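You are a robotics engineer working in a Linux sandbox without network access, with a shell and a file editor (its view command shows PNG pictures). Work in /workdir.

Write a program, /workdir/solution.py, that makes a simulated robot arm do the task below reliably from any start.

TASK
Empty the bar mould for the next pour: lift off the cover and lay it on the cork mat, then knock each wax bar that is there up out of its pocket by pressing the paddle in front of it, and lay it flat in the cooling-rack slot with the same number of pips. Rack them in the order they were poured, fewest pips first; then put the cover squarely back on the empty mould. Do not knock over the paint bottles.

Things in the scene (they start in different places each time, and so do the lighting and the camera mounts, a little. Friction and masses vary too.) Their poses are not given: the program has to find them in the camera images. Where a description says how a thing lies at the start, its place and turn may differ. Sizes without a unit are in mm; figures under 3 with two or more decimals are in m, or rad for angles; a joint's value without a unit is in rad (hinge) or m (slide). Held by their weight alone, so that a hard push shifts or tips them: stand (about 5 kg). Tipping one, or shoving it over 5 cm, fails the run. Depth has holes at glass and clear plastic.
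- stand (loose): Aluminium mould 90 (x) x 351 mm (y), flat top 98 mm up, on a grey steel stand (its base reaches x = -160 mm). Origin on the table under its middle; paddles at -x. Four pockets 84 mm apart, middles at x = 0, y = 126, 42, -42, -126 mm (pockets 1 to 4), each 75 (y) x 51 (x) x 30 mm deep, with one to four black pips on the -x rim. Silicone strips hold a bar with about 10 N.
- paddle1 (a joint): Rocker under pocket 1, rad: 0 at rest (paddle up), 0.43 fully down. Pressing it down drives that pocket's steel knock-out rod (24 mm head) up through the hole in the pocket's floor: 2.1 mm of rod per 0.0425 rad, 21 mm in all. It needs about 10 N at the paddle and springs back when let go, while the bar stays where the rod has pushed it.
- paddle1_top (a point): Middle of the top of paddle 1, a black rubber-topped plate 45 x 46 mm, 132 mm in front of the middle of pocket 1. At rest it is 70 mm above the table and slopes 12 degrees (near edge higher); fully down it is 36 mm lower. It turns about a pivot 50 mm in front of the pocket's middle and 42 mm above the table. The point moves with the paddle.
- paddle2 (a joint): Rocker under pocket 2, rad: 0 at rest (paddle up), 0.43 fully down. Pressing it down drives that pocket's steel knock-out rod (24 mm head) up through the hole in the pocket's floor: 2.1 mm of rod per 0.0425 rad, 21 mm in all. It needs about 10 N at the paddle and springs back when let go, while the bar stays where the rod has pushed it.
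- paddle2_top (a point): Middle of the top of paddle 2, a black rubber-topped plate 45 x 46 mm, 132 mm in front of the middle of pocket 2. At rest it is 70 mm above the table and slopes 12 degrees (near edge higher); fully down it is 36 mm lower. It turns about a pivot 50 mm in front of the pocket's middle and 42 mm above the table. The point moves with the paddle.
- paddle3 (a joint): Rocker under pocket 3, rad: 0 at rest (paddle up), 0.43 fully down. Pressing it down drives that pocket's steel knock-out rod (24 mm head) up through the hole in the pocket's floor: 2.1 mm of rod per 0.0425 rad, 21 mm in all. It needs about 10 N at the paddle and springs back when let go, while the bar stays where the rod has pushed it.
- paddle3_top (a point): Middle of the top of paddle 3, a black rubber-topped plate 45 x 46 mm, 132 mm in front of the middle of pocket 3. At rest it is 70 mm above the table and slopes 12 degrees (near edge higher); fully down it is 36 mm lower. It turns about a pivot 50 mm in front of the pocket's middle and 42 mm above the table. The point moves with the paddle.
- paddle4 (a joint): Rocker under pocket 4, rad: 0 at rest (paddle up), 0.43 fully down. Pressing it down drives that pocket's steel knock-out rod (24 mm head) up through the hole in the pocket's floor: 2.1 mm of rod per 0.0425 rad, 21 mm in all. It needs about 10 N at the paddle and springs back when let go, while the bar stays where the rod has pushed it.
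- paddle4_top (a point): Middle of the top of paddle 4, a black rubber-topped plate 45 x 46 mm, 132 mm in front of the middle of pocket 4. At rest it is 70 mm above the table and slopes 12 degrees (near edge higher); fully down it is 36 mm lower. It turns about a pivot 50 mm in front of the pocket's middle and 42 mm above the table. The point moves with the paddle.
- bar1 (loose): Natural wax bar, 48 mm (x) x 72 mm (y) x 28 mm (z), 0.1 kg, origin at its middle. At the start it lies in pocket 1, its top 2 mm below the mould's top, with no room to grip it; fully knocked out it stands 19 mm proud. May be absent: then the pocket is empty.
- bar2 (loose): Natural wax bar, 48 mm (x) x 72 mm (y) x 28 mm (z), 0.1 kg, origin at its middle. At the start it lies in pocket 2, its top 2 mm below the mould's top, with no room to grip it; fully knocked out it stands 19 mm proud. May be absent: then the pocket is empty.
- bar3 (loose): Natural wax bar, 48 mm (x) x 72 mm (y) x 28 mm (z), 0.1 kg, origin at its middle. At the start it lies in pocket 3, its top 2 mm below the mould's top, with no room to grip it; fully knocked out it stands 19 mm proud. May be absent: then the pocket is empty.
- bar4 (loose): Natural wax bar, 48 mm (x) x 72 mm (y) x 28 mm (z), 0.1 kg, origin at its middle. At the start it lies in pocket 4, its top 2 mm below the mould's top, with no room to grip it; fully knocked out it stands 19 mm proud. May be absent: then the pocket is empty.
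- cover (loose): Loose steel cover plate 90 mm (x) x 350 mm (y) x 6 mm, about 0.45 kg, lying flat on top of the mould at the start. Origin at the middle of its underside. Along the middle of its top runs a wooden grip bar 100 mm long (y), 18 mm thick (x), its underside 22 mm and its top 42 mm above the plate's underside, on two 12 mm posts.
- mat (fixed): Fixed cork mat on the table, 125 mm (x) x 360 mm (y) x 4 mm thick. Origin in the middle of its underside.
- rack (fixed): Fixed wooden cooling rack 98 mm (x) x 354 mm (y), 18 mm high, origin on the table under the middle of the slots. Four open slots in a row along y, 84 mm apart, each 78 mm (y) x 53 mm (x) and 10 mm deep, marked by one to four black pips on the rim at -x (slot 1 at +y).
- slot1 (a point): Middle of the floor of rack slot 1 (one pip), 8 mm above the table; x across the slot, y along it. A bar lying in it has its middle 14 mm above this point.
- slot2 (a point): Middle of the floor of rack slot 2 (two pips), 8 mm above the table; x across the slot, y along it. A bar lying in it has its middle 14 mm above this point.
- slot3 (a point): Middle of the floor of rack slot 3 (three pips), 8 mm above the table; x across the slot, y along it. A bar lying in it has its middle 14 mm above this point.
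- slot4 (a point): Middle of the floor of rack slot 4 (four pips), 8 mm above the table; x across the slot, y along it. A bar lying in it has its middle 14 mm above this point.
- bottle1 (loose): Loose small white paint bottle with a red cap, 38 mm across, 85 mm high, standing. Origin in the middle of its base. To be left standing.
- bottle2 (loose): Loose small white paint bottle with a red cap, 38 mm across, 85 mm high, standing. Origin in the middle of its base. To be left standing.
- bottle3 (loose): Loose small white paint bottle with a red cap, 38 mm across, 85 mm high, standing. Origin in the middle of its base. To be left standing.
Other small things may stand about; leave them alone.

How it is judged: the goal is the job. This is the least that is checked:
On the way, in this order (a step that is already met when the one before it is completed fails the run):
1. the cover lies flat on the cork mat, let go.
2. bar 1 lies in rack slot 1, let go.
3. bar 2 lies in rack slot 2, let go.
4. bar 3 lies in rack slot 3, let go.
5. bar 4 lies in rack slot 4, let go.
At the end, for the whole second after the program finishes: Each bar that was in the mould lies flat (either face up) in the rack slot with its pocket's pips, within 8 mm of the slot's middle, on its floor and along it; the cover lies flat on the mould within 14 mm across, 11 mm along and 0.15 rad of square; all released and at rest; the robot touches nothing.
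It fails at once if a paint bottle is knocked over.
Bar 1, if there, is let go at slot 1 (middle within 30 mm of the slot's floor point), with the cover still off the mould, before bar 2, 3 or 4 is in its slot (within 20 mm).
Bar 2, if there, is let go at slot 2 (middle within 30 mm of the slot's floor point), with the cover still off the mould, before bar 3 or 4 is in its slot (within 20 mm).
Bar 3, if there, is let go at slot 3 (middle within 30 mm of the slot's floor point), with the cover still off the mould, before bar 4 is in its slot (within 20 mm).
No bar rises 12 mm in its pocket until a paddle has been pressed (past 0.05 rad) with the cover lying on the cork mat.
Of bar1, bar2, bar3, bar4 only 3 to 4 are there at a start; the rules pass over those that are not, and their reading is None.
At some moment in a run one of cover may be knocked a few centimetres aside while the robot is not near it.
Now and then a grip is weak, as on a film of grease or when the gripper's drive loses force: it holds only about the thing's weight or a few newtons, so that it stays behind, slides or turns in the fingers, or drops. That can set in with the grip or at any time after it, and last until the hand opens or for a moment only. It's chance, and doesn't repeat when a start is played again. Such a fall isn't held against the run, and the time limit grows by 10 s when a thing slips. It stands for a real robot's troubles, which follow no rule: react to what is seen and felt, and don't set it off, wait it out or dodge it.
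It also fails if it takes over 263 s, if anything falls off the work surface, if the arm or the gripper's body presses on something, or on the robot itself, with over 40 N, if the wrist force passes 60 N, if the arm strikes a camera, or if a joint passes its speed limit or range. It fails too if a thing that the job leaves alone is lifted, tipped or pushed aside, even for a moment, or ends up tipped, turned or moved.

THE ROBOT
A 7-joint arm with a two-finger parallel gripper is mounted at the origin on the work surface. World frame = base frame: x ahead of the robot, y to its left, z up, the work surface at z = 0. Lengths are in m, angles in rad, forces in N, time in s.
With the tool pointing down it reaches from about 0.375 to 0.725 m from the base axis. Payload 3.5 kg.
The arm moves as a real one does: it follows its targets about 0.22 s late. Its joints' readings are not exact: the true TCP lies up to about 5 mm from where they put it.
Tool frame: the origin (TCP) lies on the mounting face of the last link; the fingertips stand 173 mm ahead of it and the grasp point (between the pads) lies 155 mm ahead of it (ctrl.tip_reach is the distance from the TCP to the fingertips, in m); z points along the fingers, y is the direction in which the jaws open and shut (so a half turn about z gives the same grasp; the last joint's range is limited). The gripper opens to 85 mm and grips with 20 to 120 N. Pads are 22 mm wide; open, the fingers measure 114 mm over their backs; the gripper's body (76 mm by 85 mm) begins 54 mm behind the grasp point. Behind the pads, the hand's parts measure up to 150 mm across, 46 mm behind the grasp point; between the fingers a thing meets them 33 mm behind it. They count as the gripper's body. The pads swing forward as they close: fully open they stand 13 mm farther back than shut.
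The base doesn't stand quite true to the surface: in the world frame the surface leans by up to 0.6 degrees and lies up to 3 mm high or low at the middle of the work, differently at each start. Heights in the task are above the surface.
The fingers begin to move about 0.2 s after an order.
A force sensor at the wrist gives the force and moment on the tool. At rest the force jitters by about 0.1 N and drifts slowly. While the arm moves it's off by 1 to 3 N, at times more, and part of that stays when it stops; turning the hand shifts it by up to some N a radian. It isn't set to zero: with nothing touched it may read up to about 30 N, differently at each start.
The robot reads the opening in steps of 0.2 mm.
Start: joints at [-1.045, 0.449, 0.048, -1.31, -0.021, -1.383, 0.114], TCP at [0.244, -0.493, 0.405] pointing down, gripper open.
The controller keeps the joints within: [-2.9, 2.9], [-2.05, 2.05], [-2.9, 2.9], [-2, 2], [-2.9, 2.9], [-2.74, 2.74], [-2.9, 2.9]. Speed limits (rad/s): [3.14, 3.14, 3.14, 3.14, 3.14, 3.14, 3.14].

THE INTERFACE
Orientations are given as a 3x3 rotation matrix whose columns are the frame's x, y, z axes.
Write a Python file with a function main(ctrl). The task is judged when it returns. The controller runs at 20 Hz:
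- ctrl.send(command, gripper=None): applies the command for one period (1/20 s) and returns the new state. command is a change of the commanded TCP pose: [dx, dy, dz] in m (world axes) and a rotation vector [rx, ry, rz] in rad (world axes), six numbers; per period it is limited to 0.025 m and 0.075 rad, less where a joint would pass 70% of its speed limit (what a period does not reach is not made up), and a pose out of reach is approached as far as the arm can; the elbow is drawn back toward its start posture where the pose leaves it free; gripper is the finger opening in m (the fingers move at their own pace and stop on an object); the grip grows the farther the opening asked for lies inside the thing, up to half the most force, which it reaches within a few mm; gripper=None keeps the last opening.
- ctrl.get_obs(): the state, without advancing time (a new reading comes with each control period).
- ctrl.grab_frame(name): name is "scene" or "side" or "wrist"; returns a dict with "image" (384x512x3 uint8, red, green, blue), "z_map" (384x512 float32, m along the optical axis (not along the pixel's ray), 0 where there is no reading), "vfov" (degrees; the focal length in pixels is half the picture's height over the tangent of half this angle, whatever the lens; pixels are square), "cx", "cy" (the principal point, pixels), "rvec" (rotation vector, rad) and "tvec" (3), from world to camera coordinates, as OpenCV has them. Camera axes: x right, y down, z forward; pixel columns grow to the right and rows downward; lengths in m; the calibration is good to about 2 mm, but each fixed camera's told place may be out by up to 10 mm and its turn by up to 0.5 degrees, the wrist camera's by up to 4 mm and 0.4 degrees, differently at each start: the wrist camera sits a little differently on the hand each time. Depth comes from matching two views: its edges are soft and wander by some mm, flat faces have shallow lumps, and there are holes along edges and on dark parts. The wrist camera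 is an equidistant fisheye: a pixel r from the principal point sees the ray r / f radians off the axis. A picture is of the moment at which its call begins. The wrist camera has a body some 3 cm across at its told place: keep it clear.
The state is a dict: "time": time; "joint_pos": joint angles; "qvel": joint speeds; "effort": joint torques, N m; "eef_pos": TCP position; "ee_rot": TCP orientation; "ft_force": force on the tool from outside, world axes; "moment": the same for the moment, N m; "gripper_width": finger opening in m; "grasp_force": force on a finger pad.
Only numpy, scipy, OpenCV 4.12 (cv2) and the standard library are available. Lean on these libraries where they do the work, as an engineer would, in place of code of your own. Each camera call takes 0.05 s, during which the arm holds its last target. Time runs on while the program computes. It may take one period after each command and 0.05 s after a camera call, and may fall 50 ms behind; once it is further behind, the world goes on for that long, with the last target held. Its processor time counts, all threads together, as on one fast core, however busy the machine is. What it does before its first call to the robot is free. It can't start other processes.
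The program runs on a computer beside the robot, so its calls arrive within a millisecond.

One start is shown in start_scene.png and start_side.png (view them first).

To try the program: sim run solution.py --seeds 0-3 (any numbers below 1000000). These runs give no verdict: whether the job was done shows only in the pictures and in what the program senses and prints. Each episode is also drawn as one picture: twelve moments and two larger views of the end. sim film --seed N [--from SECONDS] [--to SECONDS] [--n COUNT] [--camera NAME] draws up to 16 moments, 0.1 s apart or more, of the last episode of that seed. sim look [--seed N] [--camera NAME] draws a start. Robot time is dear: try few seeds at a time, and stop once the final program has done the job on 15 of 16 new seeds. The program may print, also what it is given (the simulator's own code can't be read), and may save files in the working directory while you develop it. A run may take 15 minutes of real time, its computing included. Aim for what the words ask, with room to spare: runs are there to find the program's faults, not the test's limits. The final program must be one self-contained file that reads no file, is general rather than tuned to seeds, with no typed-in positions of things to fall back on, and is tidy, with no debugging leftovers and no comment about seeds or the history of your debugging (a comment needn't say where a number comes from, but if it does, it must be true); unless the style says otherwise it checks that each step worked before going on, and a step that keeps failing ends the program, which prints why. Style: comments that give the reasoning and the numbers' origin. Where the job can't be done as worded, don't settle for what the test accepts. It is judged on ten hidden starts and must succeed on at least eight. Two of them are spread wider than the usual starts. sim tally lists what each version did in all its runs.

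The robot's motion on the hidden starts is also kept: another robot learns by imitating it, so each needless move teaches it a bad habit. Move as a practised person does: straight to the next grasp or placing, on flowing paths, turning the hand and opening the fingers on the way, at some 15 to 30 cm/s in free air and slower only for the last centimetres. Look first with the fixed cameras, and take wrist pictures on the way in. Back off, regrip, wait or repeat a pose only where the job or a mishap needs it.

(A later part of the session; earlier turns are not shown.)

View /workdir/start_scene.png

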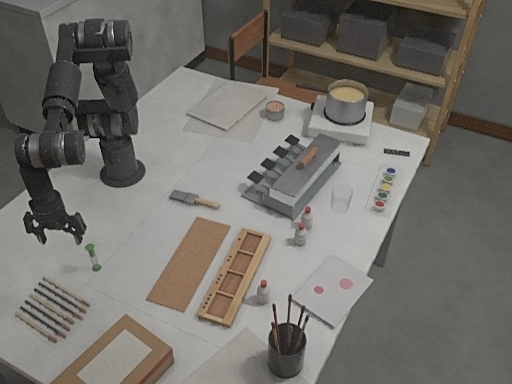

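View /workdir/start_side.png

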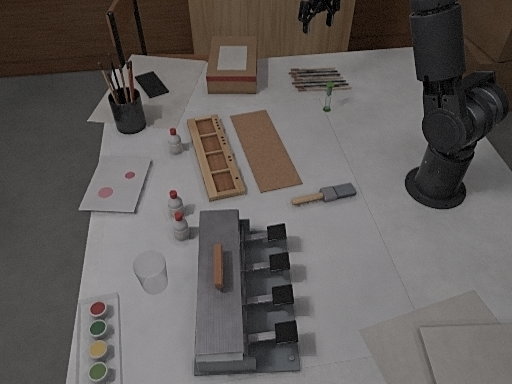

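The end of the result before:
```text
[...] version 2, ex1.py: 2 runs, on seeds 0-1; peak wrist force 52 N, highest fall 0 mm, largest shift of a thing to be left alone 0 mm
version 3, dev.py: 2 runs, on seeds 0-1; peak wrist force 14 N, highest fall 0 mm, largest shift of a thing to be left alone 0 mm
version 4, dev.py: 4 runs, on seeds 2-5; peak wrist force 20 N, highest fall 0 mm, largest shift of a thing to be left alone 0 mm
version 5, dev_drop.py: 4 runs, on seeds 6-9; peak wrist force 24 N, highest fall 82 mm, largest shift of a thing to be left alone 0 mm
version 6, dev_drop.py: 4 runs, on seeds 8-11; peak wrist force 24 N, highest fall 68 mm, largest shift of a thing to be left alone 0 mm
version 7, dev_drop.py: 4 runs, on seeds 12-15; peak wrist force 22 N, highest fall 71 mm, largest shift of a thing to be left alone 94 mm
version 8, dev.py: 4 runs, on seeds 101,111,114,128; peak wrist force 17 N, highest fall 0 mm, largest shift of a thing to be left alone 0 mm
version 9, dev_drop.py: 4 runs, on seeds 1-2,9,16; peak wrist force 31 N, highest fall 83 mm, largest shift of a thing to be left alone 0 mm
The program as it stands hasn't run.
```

```bash
cd /workdir && ls -t pics | head -40; ls -t runs | head -60; cat inj.py; sim --help 2>&1 | head -40
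```

```text
film_80_16.png
film_80_9.png
film_80_2.png
film_80_1.png
part_1_9.png
film_76_128.png
film_76_114.png
film_76_111.png
film_76_101.png
part_0_15.png
film_32_15.png
film_32_14.png
film_32_13.png
film_32_12.png
film_28_11.png
film_28_10.png
film_28_9.png
film_28_8.png
film_24_9.png
film_24_8.png
film_24_7.png
film_24_6.png
film_20_5.png
film_20_4.png
film_20_3.png
film_20_2.png
film_16_1.png
film_16_0.png
film_14_1.png
film_14_0.png
look_7.png
look_6.png
look_5.png
look_4.png
look_3.png
look_2.png
look_1.png
080814_8087.060.pics
080814_8087.030.pics
080814_8087.000.pics
080814_8087.log
080814_8087.txt
080609_8089.060.pics
080609_8089.030.pics
080609_8089.000.pics
080609_8089.log
080609_8089.txt
080537_8090.030.pics
080537_8090.000.pics
080537_8090.log
080537_8090.txt
080533_8085.060.pics
080533_8085.030.pics
080533_8085.000.pics
080533_8085.log
080533_8085.txt
075717_28059.030.pics
075717_28059.000.pics
075717_28059.log
075717_28059.txt
075708_28060.030.pics
075708_28060.000.pics
075708_28060.log
075708_28060.txt
075703_28062.030.pics
075703_28062.000.pics
075703_28062.log
075703_28062.txt
075655_28055.030.pics
075655_28055.000.pics
075655_28055.log
075655_28055.txt
075007_1343.060.pics
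075007_1343.030.pics
075007_1343.000.pics
075007_1343.log
075007_1343.txt
074850_1339.060.pics
074850_1339.030.pics
074850_1339.000.pics
074850_1339.log
074850_1339.txt
074816_1340.060.pics
074816_1340.030.pics
074816_1340.000.pics
074816_1340.log
074816_1340.txt
074809_1341.060.pics
074809_1341.030.pics
074809_1341.000.pics
074809_1341.log
074809_1341.txt
074356_7012.060.pics
074356_7012.030.pics
074356_7012.000.pics
074356_7012.log
074356_7012.txt

import random as _r
_rng=_r.SystemRandom();_st={'done':set(),'at':None,'until':0}
def _inject(s,g):
    j=s.job
    if j is None:return g
    t=j.arm.obs['time']
    if t<_st['until']:return _st['w']
    if not j.arm.held_width:_st['at']=None;return g
    cover=j.load_size==COVER;key=(cover,len(j.racked))
    if key in _st['done'] or cover!=_COVER:return g
    if _st['at'] is None:_st['at']=t+_rng.uniform(*_WHEN)
    if t>=_st['at']:
        _st['done'].add(key);_st['until']=t+.25;_st['w']=j.arm.held_width+.006;print('INJECT',(j.arm.hand[:3,3]*1000).round());return _st['w']
    return g
usage: sim [-h] {run,look,film,tally} ...

positional arguments:
  {run,look,film,tally}

options:
  -h, --help            show this help message and exit
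```

```bash
cd /workdir && for f in runs/0750*.txt runs/0748*.txt; do echo == $f; cat $f | cut -c1-160| head -60; done
```

View /workdir/pics/film_32_15.png

View /workdir/pics/part_0_15.png

```text
== runs/075007_1343.txt
0.00 > move_cover ['mat']
0.00 > pick ['cover']
2.61   see_cover pic3 cover False [ 580.   175.   104.6 -170.     0.     0. ] hand [475. -32. 184.]
3.11   see_cover pic4 cover True [ 581.   174.7  106.6 -178.6   -9.3   18.3] hand [536.  88. 172.]
3.46   see_cover pic5 cover True [ 580.4  173.4  105.9 -172.    -9.6   19.2] hand [570. 159. 158.]
4.76 > put ['mat']
5.16   see_load pic6 load None [-0.1  0.7 -8.4  0.1 -2.8  0.6] hand [569. 151. 152.]
5.26   measure pic6 rack False [ 480.  -292.5   14.   -60.     0.     0. ] hand [569. 151. 152.]
5.31   measure pic6 mat False [ 335.  -280.    -0.3  -60.     0.     0. ] hand [569. 151. 152.]
5.36 !! INJECT [549. 113. 153.]
5.91 !! cover: it slipped out of the fingers
5.91 > search []
6.96   see_cover pic7 cover True [ 468.9   18.2   75.4 -729.5 -577.4  344.9] hand [477.  -4. 193.]
6.96 > pick ['cover']
7.41   see_cover pic8 cover True [ 468.9   18.2   75.4 -730.3 -576.9  345.4] hand [476.  12. 181.]
7.91   see_cover pic9 cover True [ 467.8   17.1   74.8 -731.8 -577.3  348.5] hand [453.  24. 150.]
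8.31   see_cover pic10 cover True [ 467.5   17.    74.4 -731.2 -576.6  348.2] hand [443.  25. 116.]
9.61 > put ['mat']
11.31   see_load pic11 load None [   3.6    4.6   -4.9  -35.1 -122.8   30.8] hand [ 363. -211.  204.]
11.41   measure pic11 rack True [ 480.3 -301.1   15.9  -69.   -12.    12.7] hand [ 363. -211.  204.]
11.46   measure pic11 mat False [ 335.  -280.    -0.3  -60.     0.     0. ] hand [ 363. -211.  204.]
11.76   see_load pic12 load None [   3.5    4.4   -5.   -31.1 -124.    29.4] hand [ 333. -290.  135.]
11.86   measure pic12 rack True [ 479.5 -301.6   16.3  -65.1  -10.4   12.1] hand [ 333. -290.  135.]
11.91   measure pic12 mat False [ 335.  -280.    -0.3  -60.     0.     0. ] hand [ 333. -290.  135.]
12.16   see_load pic13 load None [   3.7    4.8   -4.9  -35.8 -124.5   31.8] hand [ 329. -294.   63.]
12.26   measure pic13 rack True [ 478.3 -302.3   16.3  -67.   -10.6   10.9] hand [ 329. -294.   63.]
12.31   measure pic13 mat False [ 335.  -280.    -0.3  -60.     0.     0. ] hand [ 329. -294.   63.]
12.56   see_load pic14 load None [   3.7    4.7   -4.9  -33.1 -124.6   31.2] hand [ 330. -286.   43.]
12.66   measure pic14 rack True [ 478.4 -301.9   16.2  -68.    -8.    11.5] hand [ 330. -286.   43.]
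12.71   measure pic14 mat False [ 335.  -280.    -0.3  -60.     0.     0. ] hand [ 330. -286.   43.]
12.96   see_load pic15 load None [   3.7    4.8   -4.9  -34.6 -123.7   31.4] hand [ 331. -285.   40.]
13.06   measure pic15 rack True [ 478.4 -302.    16.2  -69.2   -8.8   12.1] hand [ 331. -285.   40.]
13.11   measure pic15 mat False [ 335.  -280.    -0.3  -60.     0.     0. ] hand [ 331. -285.   40.]
13.41   see_load pic16 load None [   3.6    4.6   -4.9  -33.2 -123.8   31.6] hand [ 332. -285.   35.]
13.51   measure pic16 rack True [ 478.  -302.2   16.2  -66.6   -7.6   12.4] hand [ 332. -285.   35.]
13.56   measure pic16 mat True [ 335.2 -280.     1.3  -59.7    3.1   11.6] hand [ 332. -285.   35.]
14.01 > release []
14.46   see_cover pic19 cover True [ 334.9 -280.2    6.7  -67.7  -12.1   12.5] hand [ 332. -285.   15.]
14.46 > go_to_paddle [1]
16.36   measure pic20 mould True [ 578.2  177.9  101.2 -168.7   -0.3   20.2] hand [418.  86.  94.]
16.86   measure pic21 mould True [ 577.1  178.1   99.9 -174.4   -3.8   20.2] hand [446. 222.  98.]
16.86 > press_paddle [1]
18.31 > rack_bar [1]
18.31 > pick ['bar']
19.01   see_bar pic23 bar True [ 597.6  301.7  120.8 -155.1  -17.    23.2] hand [499. 323. 123.]
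19.41   see_bar pic24 bar True [ 599.8  301.6  120.5 -182.2  -11.4   21.8] hand [583. 303. 134.]
20.51 > put ['rack']
20.91   see_load pic25 load None [-0.  -1.9 20.8  0.3  7.7  5.6] hand [596. 275. 136.]
21.01   measure pic25 rack False [ 478.  -302.2   16.2  -66.6   -7.6   12.4] hand [596. 275. 136.]
21.86   see_load pic26 load None [-0.2 -2.1 20.9 -8.1 10.6  6.9] hand [538.  30. 128.]
21.96   measure pic26 rack False [ 478.  -302.2   16.2  -66.6   -7.6   12.4] hand [538.  30. 128.]
22.31   see_load pic27 load None [-0.3 -1.9 20.9 11.3 10.9  6.6] hand [511. -85. 110.]
22.41   measure pic27 rack True [ 480.1 -299.6   13.9  -59.8  -11.    14.2] hand [511. -85. 110.]
22.81   see_load pic28 load None [-0.2 -1.9 20.9 -2.9  8.5  7. ] hand [ 489. -176.   57.]
22.91   measure pic28 rack True [ 479.5 -300.5   14.7  -65.   -11.2   15.5] hand [ 489. -176.   57.]
23.86 > release []
24.31   see_bar pic29 bar True [ 487.3 -177.5   34.3  -58.5  -13.1   17.1] hand [ 487. -174.   14.]
24.31 > go_to_paddle [2]
25.41   measure pic30 mould True [ 578.8  175.8  102.1 -167.    -6.5   20. ] hand [476.   0. 115.]
25.91   measure pic31 mould True [ 577.9  179.   100.8 -168.7   -8.2   18.6] hand [463. 132. 122.]
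== runs/074809_1341.txt
0.00 > move_cover ['mat']
0.00 > pick ['cover']
1.57   see_cover pic3 cover True [ 583.4 -237.2  109.8  149.3  -15.1   -9.1] hand [ 405. -369.  202.]
2.07   see_cover pic4 cover True [ 584.7 -235.   109.2  143.7  -14.2   -7.8] hand [ 505. -295.  182.]
2.42   see_cover pic5 cover True [ 585.9 -235.5  108.8  140.7  -16.1   -7. ] hand [ 568. -245.  163.]
3.62 !! cover: the grip gave way as the lift began
3.62 > search []
4.37   see_cover pic6 cover True [ 585.4 -234.5  108.6  142.8  -15.2   -7.2] hand [ 586. -235.  148.]
4.37 > pick ['cover']
4.47   see_cover pic7 cover True [ 585.4 -234.5  108.6  141.7  -15.1   -6.9] hand [ 585. -235.  155.]
4.77   see_cover pic8 cover True [ 585.5 -234.5  108.6  140.3  -15.4   -7.1] hand [ 585. -234.  157.]
6.07 > put ['mat']
6.57   see_load pic9 load None [ 0.1  1.  -9.8 -0.6 -1.8  0.6] hand [ 576. -188.  157.]
6.67   measure pic9 rack False [625.  212.5  24.   80.    0.    0. ] hand [ 576. -188.  157.]
6.72   measure pic9 mat False [470.  212.5   8.9  60.    0.    0. ] hand [ 576. -188.  157.]
7.42   see_load pic10 load None [-0.1  1.2 -9.8  0.9 -1.8 -0.6] hand [518.  31. 148.]
7.52   measure pic10 rack True [626.2 211.7  22.2  51.2 -11.6  -3.4] hand [518.  31. 148.]
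7.57   measure pic10 mat False [470.  212.5   8.9  60.    0.    0. ] hand [518.  31. 148.]
7.72 !! INJECT [499. 104. 141.]
7.87   see_load pic11 load None [-0.   0.8 -9.7  1.  -1.7  0.3] hand [490. 142. 127.]
7.97   measure pic11 rack True [624.6 212.4  22.2  51.8 -13.1  -2.1] hand [490. 142. 127.]
8.02   measure pic11 mat False [470.  212.5   8.9  60.    0.    0. ] hand [490. 142. 127.]
8.27 !! cover: it slipped out of the fingers
8.27 > search []
9.27   see_cover pic12 cover True [493.4 177.5  12.5 130.9 -13.1  -1.5] hand [472. 230. 179.]
9.27 > pick ['cover']
9.72   see_cover pic13 cover True [493.2 177.6  12.4 133.2 -14.1  -1.9] hand [477. 223. 159.]
10.12   see_cover pic14 cover True [493.3 176.6  12.2 132.7 -12.9  -1.9] hand [491. 185.  74.]
11.47 > put ['mat']
11.72   see_load pic15 load None [ 0.1  0.2 -9.  -3.  -2.8  1. ] hand [495. 178.  56.]
11.82   measure pic15 rack True [623.3 212.4  21.9  55.1 -13.   -0.9] hand [495. 178.  56.]
11.87   measure pic15 mat True [470.  213.5   6.2  52.9 -23.4  -1. ] hand [495. 178.  56.]
12.17   see_load pic16 load None [ 0.  -0.4 -9.  -2.  -2.3  0.7] hand [476. 210.  54.]
12.27   measure pic16 rack True [623.3 212.4  21.8  51.  -12.3  -1.3] hand [476. 210.  54.]
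12.32   measure pic16 mat False [470.  213.5   6.2  52.9 -23.4  -1. ] hand [476. 210.  54.]
12.77 > release []
13.22   see_cover pic19 cover True [470.6 212.4  11.7  50.5 -13.4  -0. ] hand [469. 213.  21.]
13.22 > go_to_paddle [1]
14.07   measure pic20 mould False [ 590.  -227.5  104.5  130.     0.     0. ] hand [465. 113.  93.]
14.57   measure pic21 mould True [ 582.4 -236.6  102.7  136.   -12.1   -4.2] hand [452. -19. 120.]
14.57 > press_paddle [1]
15.97 > rack_bar [1]
15.97 > pick ['bar']
16.67   see_bar pic23 bar True [ 565.4 -113.6  119.8  147.9  -22.5   -3.9] hand [ 464. -127.  125.]
17.07   see_bar pic24 bar True [ 567.2 -112.6  119.3  145.4  -18.4   -2.2] hand [ 548. -115.  136.]
18.27 > put ['rack']
18.62   see_load pic25 load None [  0.2   2.   17.1 -18.4   4.2   0. ] hand [570. -95. 135.]
18.72   measure pic25 rack False [623.3 212.4  21.8  51.  -12.3  -1.3] hand [570. -95. 135.]
19.42   see_load pic26 load None [ 0.1  2.2 17.1 -6.2  2.4 -1.8] hand [591. 103. 114.]
19.52   measure pic26 rack True [626.6 213.   21.8  49.3 -12.8  -0.9] hand [591. 103. 114.]
19.87   see_load pic27 load None [ 0.1  2.4 17.  -9.5  2.1 -3.8] hand [606. 222.  93.]
19.97   measure pic27 rack True [624.9 213.3  21.4  55.8 -13.5  -1. ] hand [606. 222.  93.]
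20.37   see_load pic28 load None [-0.1  2.3 17.  -5.8  3.  -1.1] hand [617. 332.  67.]
20.47   measure pic28 rack True [624.1 213.7  20.9  54.9 -12.4  -0.1] hand [617. 332.  67.]
21.62 > release []
22.07   see_bar pic29 bar True [617.2 338.   38.6  51.4 -11.9   1. ] hand [617. 335.  21.]
22.07 > go_to_paddle [2]
23.72   measure pic30 mould True [ 582.6 -234.1  101.7  132.4  -14.4   -0.9] hand [520.  18. 116.]
24.22   measure pic31 mould True [ 583.1 -237.1  103.   134.   -13.8   -5.9] hand [ 479. -108.  122.]
24.22 > press_paddle [2]
== runs/074816_1340.txt
0.00 > move_cover ['mat']
0.00 > pick ['cover']
1.37   see_cover pic3 cover True [ 591.1 -255.   106.7  -92.5   -0.5   -3.6] hand [ 400. -384.  203.]
1.87   see_cover pic4 cover True [ 592.7 -253.   106.8  -92.9    1.7   -2.1] hand [ 506. -313.  181.]
2.27   see_cover pic5 cover True [ 593.8 -252.7  106.9  -93.1    1.1   -1.6] hand [ 580. -259.  157.]
3.37 !! cover: the grip gave way as the lift began
3.37 > search []
4.12   see_cover pic6 cover True [ 592.6 -252.   106.9  -93.1    2.    -1.2] hand [ 594. -254.  146.]
4.12 > pick ['cover']
4.22   see_cover pic7 cover True [ 592.5 -252.3  106.9  -90.4    1.8   -1.4] hand [ 594. -254.  152.]
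4.52   see_cover pic8 cover True [ 592.7 -252.   106.9  -93.7    2.6   -1. ] hand [ 594. -253.  154.]
5.82 > put ['mat']
6.22   see_load pic9 load None [-0.3  0.3 -9.8  2.3  1.1  0.1] hand [ 585. -231.  153.]
6.32   measure pic9 rack False [ 535.   232.5   24.  -180.     0.     0. ] hand [ 585. -231.  153.]
6.37   measure pic9 mat False [ 390.   252.5   11.2 -240.     0.     0. ] hand [ 585. -231.  153.]
6.62 !! INJECT [ 550. -137.  149.]
7.17 !! cover: it slipped out of the fingers
7.17 > search []
8.07   see_cover pic10 cover True [ 511.2  -26.2   58.5 -111.  -135.1 -188.5] hand [492.  43. 189.]
8.07 > pick ['cover']
8.37   see_cover pic11 cover True [ 511.4  -25.9   58.3 -112.2 -135.6 -188.2] hand [501.  25. 182.]
8.77   see_cover pic12 cover True [ 511.4  -27.6   58.2 -116.5 -135.8 -186.3] hand [506. -10. 116.]
10.07 > put ['mat']
11.17   see_load pic13 load None [ 0.   2.8 -8.6 -2.5  0.8  0.5] hand [467.  82. 157.]
11.27   measure pic13 rack False [ 535.   232.5   24.  -180.     0.     0. ] hand [467.  82. 157.]
11.32   measure pic13 mat True [ 392.1  255.7    8.6 -237.8    3.6    3.9] hand [467.  82. 157.]
11.62   see_load pic14 load None [-0.2  3.1 -8.6 -2.1  0.7  1. ] hand [422. 187. 117.]
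11.72   measure pic14 rack True [ 533.4  232.9   22.3 -187.5   10.2    5.9] hand [422. 187. 117.]
11.77   measure pic14 mat True [ 390.9  256.2    8.7 -241.6    5.4    4.9] hand [422. 187. 117.]
12.07   see_load pic15 load None [-0.1  3.  -8.7 -3.5  1.7 -0.2] hand [395. 252.  57.]
12.17   measure pic15 rack True [ 531.5  233.2   21.8 -186.5    8.1    4.6] hand [395. 252.  57.]
12.22   measure pic15 mat False [ 390.9  256.2    8.7 -241.6    5.4    4.9] hand [395. 252.  57.]
12.67 > release []
13.12   see_cover pic18 cover True [ 390.7  255.4   14.5 -241.7    5.2    4.5] hand [389. 251.  23.]
13.12 > go_to_paddle [1]
14.07   measure pic19 mould False [ 595.  -250.   102.4 -100.     0.     0. ] hand [422. 129.  84.]
14.57   measure pic20 mould True [ 590.  -254.9  101.   -99.1   -9.     0.6] hand [451.  -2.  97.]
14.57 > press_paddle [1]
16.02 > rack_bar [1]
16.02 > pick ['bar']
16.72   see_bar pic22 bar True [ 603.1 -129.8  119.3  -99.7   -4.4    5.1] hand [ 502. -120.  124.]
17.12   see_bar pic23 bar True [ 604.7 -129.4  119.2  -92.1   -4.2    2.2] hand [ 586. -128.  135.]
18.32 > put ['rack']
18.67   see_load pic24 load None [-0.  -1.3 17.6 -5.5  7.3  2.3] hand [ 603. -118.  135.]
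18.77   measure pic24 rack False [ 531.5  233.2   21.8 -186.5    8.1    4.6] hand [ 603. -118.  135.]
19.62   see_load pic25 load None [-0.1 -1.2 17.6 -5.4  7.3 -1.4] hand [579. 126. 109.]
19.72   measure pic25 rack True [ 534.6  233.    22.2 -184.8    3.1    2.3] hand [579. 126. 109.]
20.07   see_load pic26 load None [ -0.1  -1.2  17.6 -10.6   5.8   0.1] hand [568. 244.  91.]
20.17   measure pic26 rack True [ 533.9  233.3   22.3 -185.7    4.9    4.3] hand [568. 244.  91.]
20.57   see_load pic27 load None [ -0.2  -1.2  17.6 -10.4   6.7  -1.1] hand [558. 350.  67.]
20.67   measure pic27 rack True [ 532.6  233.9   22.  -193.6    6.1    6.2] hand [558. 350.  67.]
21.77 > release []
22.22   see_bar pic28 bar True [ 556.5  355.6   40.5 -188.9    4.5    7.7] hand [556. 358.  23.]
22.22 > go_to_paddle [2]
23.82   measure pic29 mould True [ 589.4 -252.4   98.5 -102.     2.8   15. ] hand [505.  42. 108.]
24.32   measure pic30 mould True [ 590.6 -254.5  100.8  -90.1    3.8    1. ] hand [483. -88. 113.]
24.32 > press_paddle [2]
25.77 > rack_bar [2]
25.77 > pick ['bar']
26.47   see_bar pic31 bar True [ 595.2 -213.5  118.5  -90.4   -3.7    3.3] hand [ 496. -203.  125.]
== runs/074850_1339.txt
0.00 > move_cover ['mat']
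0.00 > pick ['cover']
1.75   see_cover pic3 cover True [ 627.4 -204.8  111.3 -124.4  -18.8   -2.9] hand [ 449. -337.  197.]
2.25   see_cover pic4 cover True [ 628.2 -202.1  110.6 -123.4  -19.8   -2.7] hand [ 547. -264.  182.]
2.65   see_cover pic5 cover True [ 628.6 -203.1  110.1 -128.6  -19.1   -1.8] hand [ 615. -208.  160.]
3.95 > put ['mat']
4.35   see_load pic6 load None [-0.1  0.9 -9.7  2.  -2.2 -0. ] hand [ 618. -180.  155.]
4.45   measure pic6 rack False [ 505.   252.5   16.9 -140.     0.     0. ] hand [ 618. -180.  155.]
4.50   measure pic6 mat False [ 360.   265.     1.4 -180.     0.     0. ] hand [ 618. -180.  155.]
4.85 !! INJECT [557. -69. 144.]
5.40 !! cover: it slipped out of the fingers
5.40 > search []
6.35   see_cover pic7 cover True [ 512.2   14.1   55.4 -128.3   26.7 -159.3] hand [479.  95. 187.]
6.35 > pick ['cover']
6.70   see_cover pic8 cover True [ 512.4   14.2   55.4 -131.    27.2 -160.1] hand [492.  78. 177.]
7.10   see_cover pic9 cover True [ 512.5   13.    55.4 -124.6   26.8 -159.6] hand [513.  27. 113.]
8.40 > put ['mat']
9.45   see_load pic10 load None [ 0.   1.7 -8.8 -0.7 -0.7  1.5] hand [455. 111. 137.]
9.55   measure pic10 rack False [ 505.   252.5   16.9 -140.     0.     0. ] hand [455. 111. 137.]
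9.60   measure pic10 mat True [ 357.2  271.4    4.4 -206.   -17.7    4.4] hand [455. 111. 137.]
9.90   see_load pic11 load None [-0.1  1.6 -8.8 -0.4 -0.8  1.8] hand [396. 209.  98.]
10.00   measure pic11 rack True [ 502.2  259.4   21.5 -148.9   -8.2    3.4] hand [396. 209.  98.]
10.05   measure pic11 mat True [ 355.4  271.6    4.8 -200.4  -19.6    4.4] hand [396. 209.  98.]
10.35   see_load pic12 load None [-0.1  1.7 -8.8 -0.8 -1.1  1.7] hand [357. 270.  50.]
10.45   measure pic12 rack True [ 500.8  258.8   21.3 -151.8  -12.2    3.7] hand [357. 270.  50.]
10.50   measure pic12 mat False [ 355.4  271.6    4.8 -200.4  -19.6    4.4] hand [357. 270.  50.]
10.95 > release []
11.40   see_cover pic15 cover True [ 355.6  270.8   11.  -200.8  -14.1    4.8] hand [354. 268.  20.]
11.40 > go_to_paddle [1]
12.30   measure pic16 mould False [ 637.5 -195.   101.  -110.     0.     0. ] hand [409. 170.  79.]
12.80   measure pic17 mould False [ 637.5 -195.   101.  -110.     0.     0. ] hand [469.  49.  95.]
13.05   measure pic18 mould True [ 626.9 -203.1  104.3 -125.7  -15.     0. ] hand [499.  -7.  99.]
13.15 !! the cover has been knocked aside; laying it on the mat again
13.05 > move_cover ['mat']
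13.05 > pick ['cover']
14.00   see_cover pic20 cover False [ 378.7  304.9   11.  -200.8  -14.1    4.8] hand [461.  81.  91.]
14.50   see_cover pic21 cover False [ 378.7  304.9   11.  -200.8  -14.1    4.8] hand [415. 207.  79.]
14.75   see_cover pic22 cover True [ 377.7  301.1   11.1 -210.3  -13.9    5. ] hand [392. 265.  71.]
15.05   see_cover pic23 cover True [ 377.2  301.4   11.1 -208.8  -14.5    5.4] hand [379. 301.  57.]
16.40 > put ['mat']
16.50   see_load pic24 load None [-0.1 -0.3 -8.6  0.7 -1.3  0.4] hand [377. 301.  39.]
16.60   measure pic24 rack True [ 500.4  259.1   21.  -150.1  -11.5    4.1] hand [377. 301.  39.]
16.65   measure pic24 mat True [ 354.1  271.9    5.2 -201.2  -24.6    5.3] hand [377. 301.  39.]
16.95   see_load pic25 load None [-0.1  0.  -8.6 -1.8 -2.9  0.4] hand [359. 278.  44.]
17.05   measure pic25 rack True [ 500.4  258.8   21.2 -147.6  -11.2    4.5] hand [359. 278.  44.]
17.10   measure pic25 mat False [ 354.1  271.9    5.2 -201.2  -24.6    5.3] hand [359. 278.  44.]
17.55 > release []
18.00   see_cover pic28 cover True [ 354.2  272.2   11.  -206.   -14.2    5.1] hand [353. 270.  20.]
18.00 > go_to_paddle [1]
18.95   measure pic29 mould False [ 626.9 -203.1  104.3 -125.7  -15.     0. ] hand [410. 158.  81.]
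19.45   measure pic30 mould False [ 626.9 -203.1  104.3 -125.7  -15.     0. ] hand [467.  36.  97.]
19.70   measure pic31 mould True [ 627.3 -203.3  104.6 -121.9  -19.7   -1.2] hand [494. -20. 101.]
19.70 > press_paddle [1]
21.05 > rack_bar [1]
21.05 > pick ['bar']
21.75   see_bar pic32 bar True [ 642.5  -78.   122.5 -126.3  -23.2    1.2] hand [542. -65. 127.]
22.15   see_bar pic33 bar True [ 644.2  -77.1  122.  -127.7  -18.     2.6] hand [626. -76. 139.]
23.35 > put ['rack']
23.70   see_load pic34 load None [-0.2  1.1 17.4 -5.  -3.4 -3. ] hand [642. -62. 139.]
23.80   measure pic34 rack False [ 500.4  258.8   21.2 -147.6  -11.2    4.5] hand [642. -62. 139.]
```

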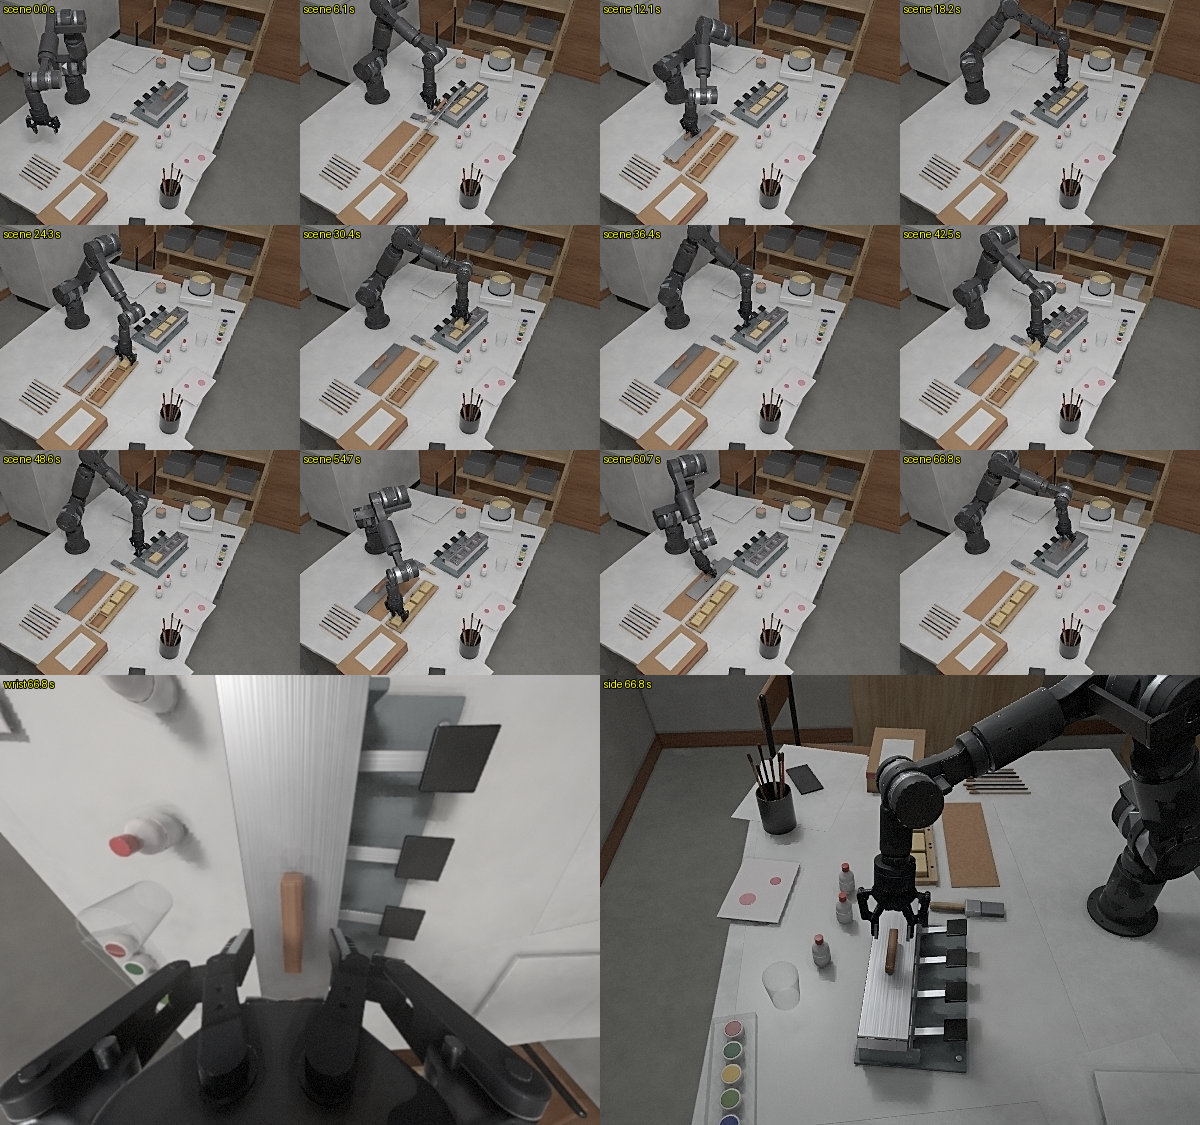

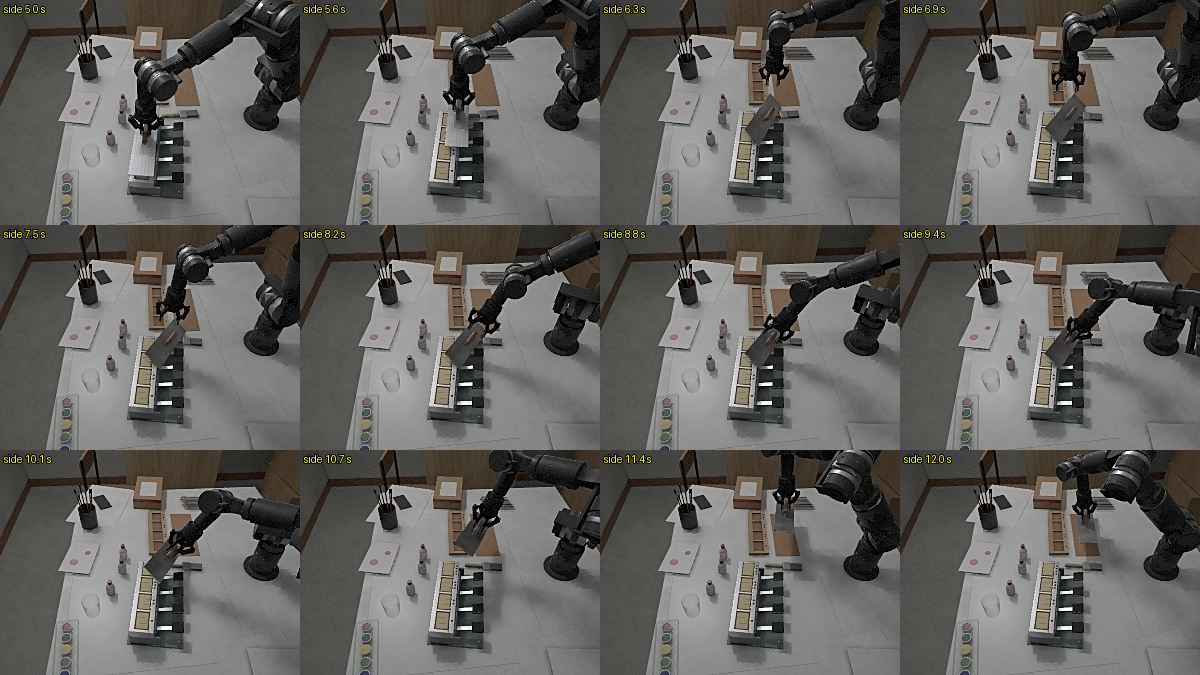

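View /workdir/pics/film_32_14.png

View /workdir/pics/film_32_13.png

View /workdir/pics/film_32_12.png

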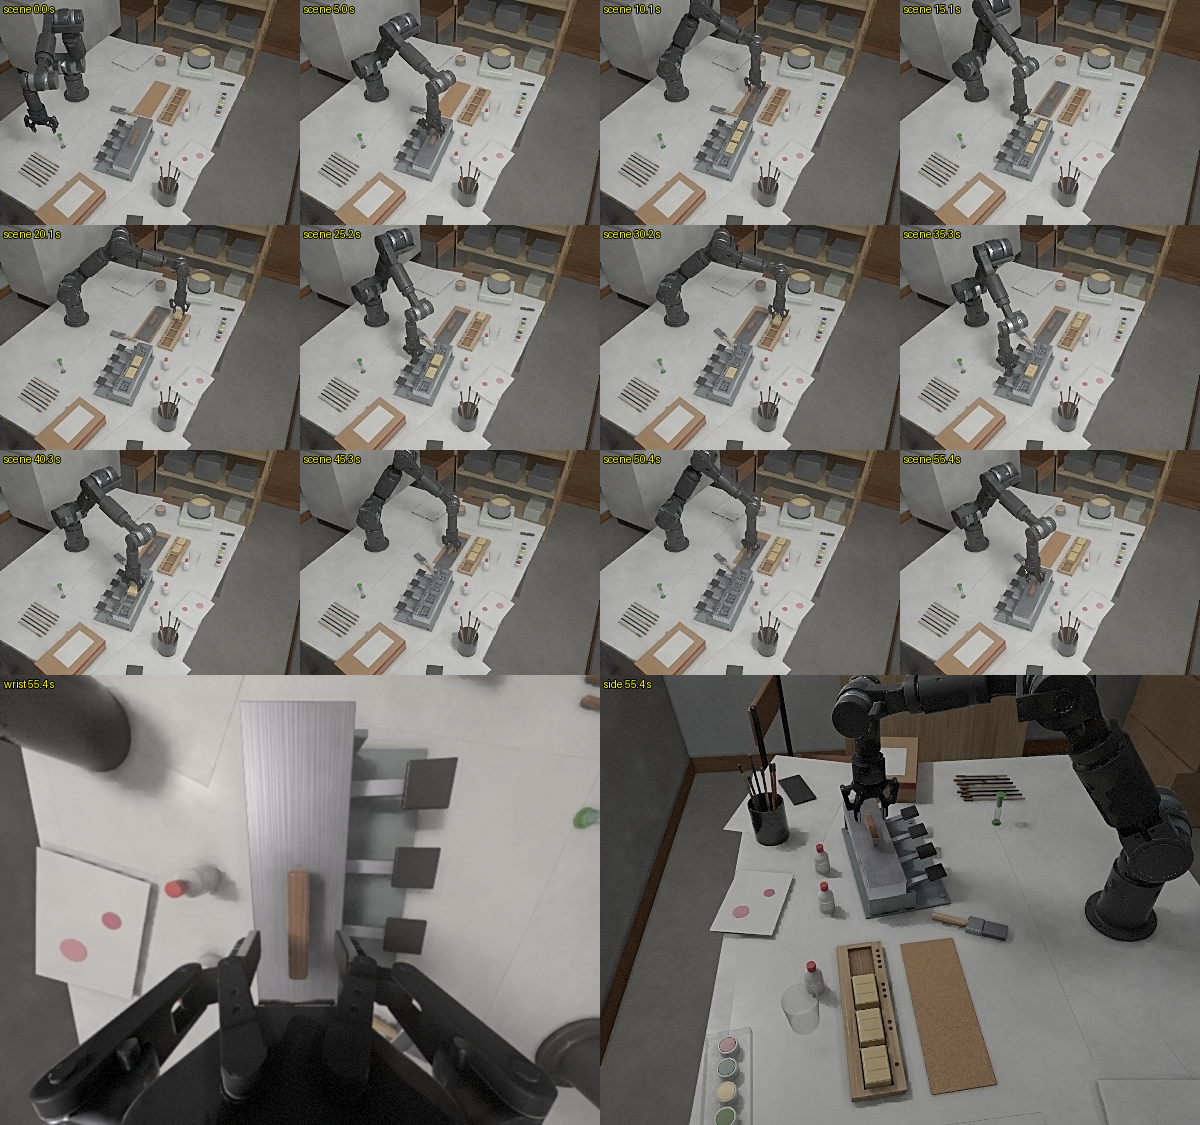

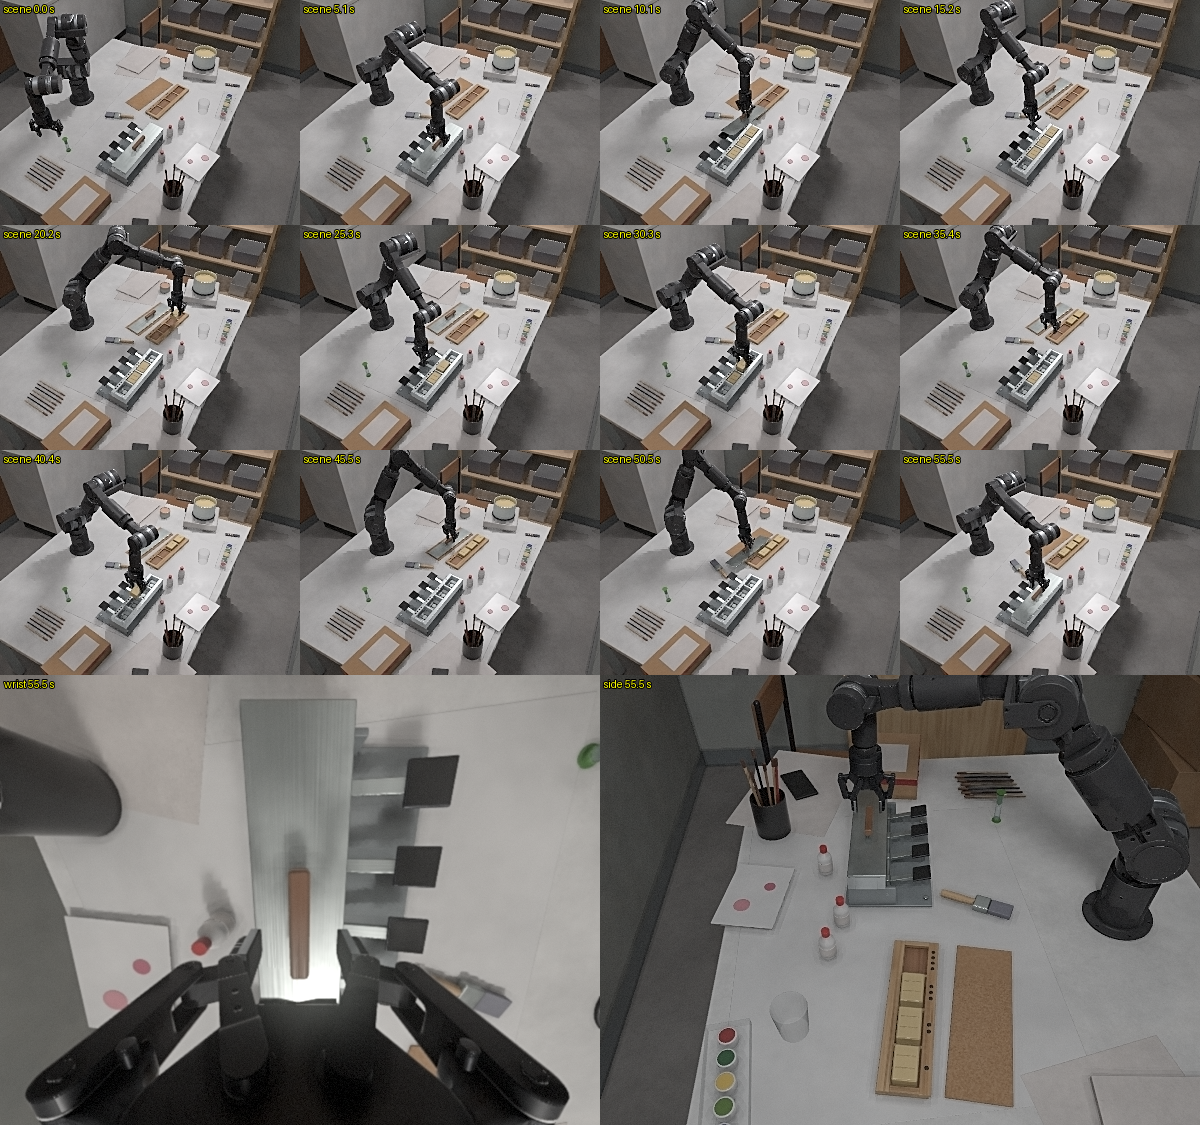

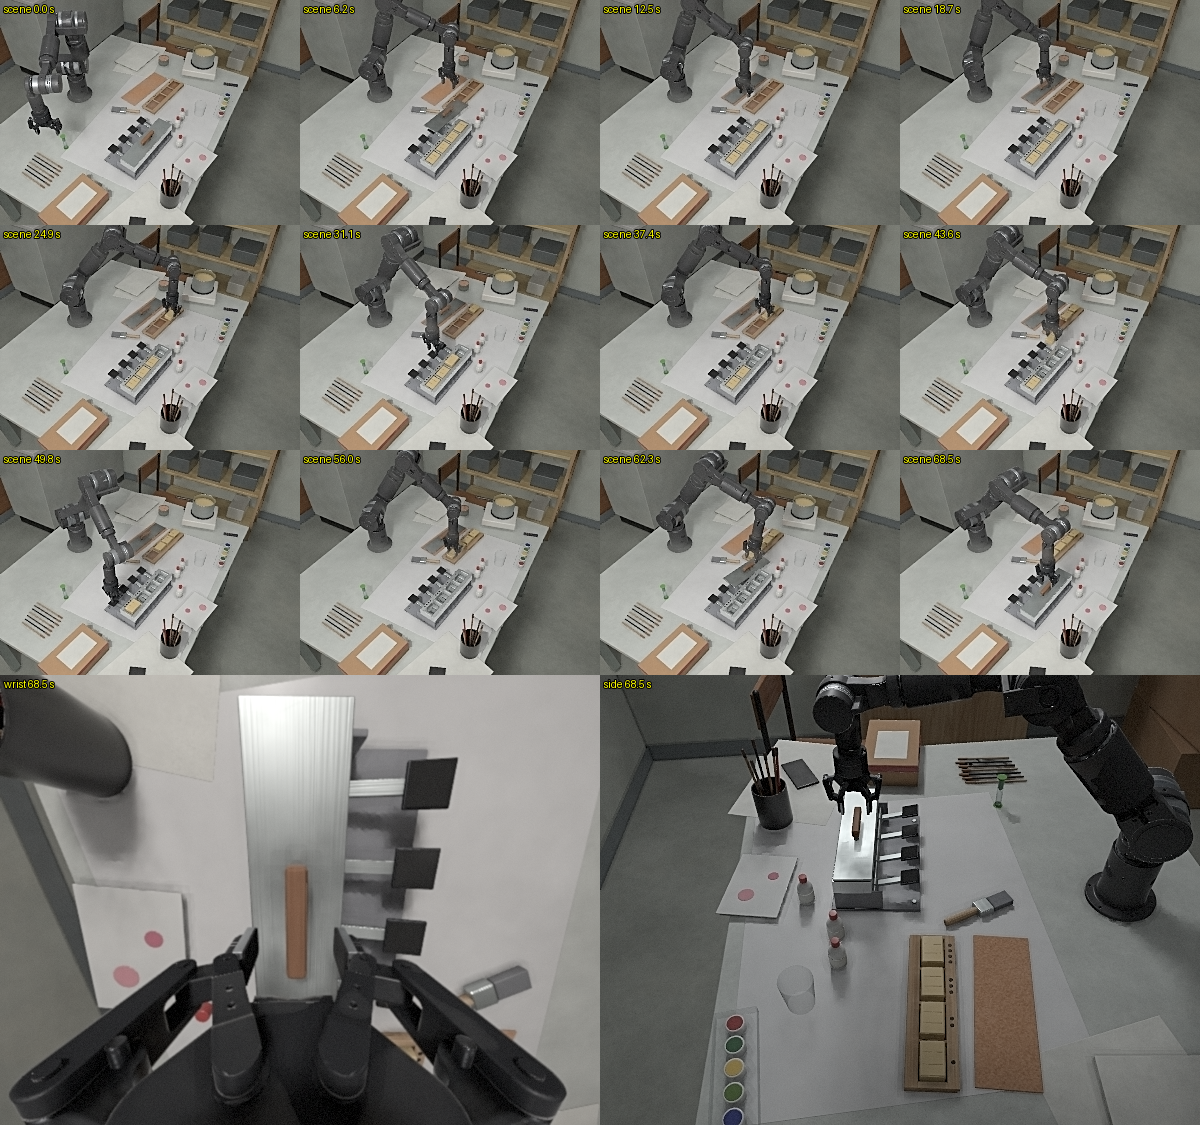

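```bash
cd /workdir && sim film --seed 14 --from 20 --to 25.5 --n 12 --camera side; sim film --seed 13 --from 47 --to 52.5 --n 12 --camera side; grep -n '!!\|^[0-9.]* > ' runs/074809_1341.txt | sed -n 12,30p;  grep -n '!!' runs/074816_1340.txt
```

```text
picture: /workdir/pics/part_2_14.png
picture: /workdir/pics/part_3_13.png
36:12.77 > release []
38:13.22 > go_to_paddle [1]
41:14.57 > press_paddle [1]
42:15.97 > rack_bar [1]
43:15.97 > pick ['bar']
46:18.27 > put ['rack']
55:21.62 > release []
57:22.07 > go_to_paddle [2]
60:24.22 > press_paddle [2]
61:25.67 > rack_bar [2]
62:25.67 > pick ['bar']
65:27.97 > put ['rack']
74:31.37 > release []
76:31.82 > go_to_paddle [3]
79:33.97 > press_paddle [3]
80:35.42 > rack_bar [3]
81:35.42 > pick ['bar']
84:37.52 !! bar 3: the grip gave way as the lift began
85:37.52 > find_again [3]
6:3.37 !! cover: the grip gave way as the lift began
16:6.62 !! INJECT [ 550. -137.  149.]
17:7.17 !! cover: it slipped out of the fingers
62:27.87 !! bar 2: the grip gave way as the lift began
105:46.62 !! INJECT [405. 225.  74.]
106:47.17 !! cover: it slipped out of the fingers
119:54.12 !! done: the bars are racked and the cover is back on the mould
```

View /workdir/pics/part_2_14.png

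View /workdir/pics/part_3_13.png

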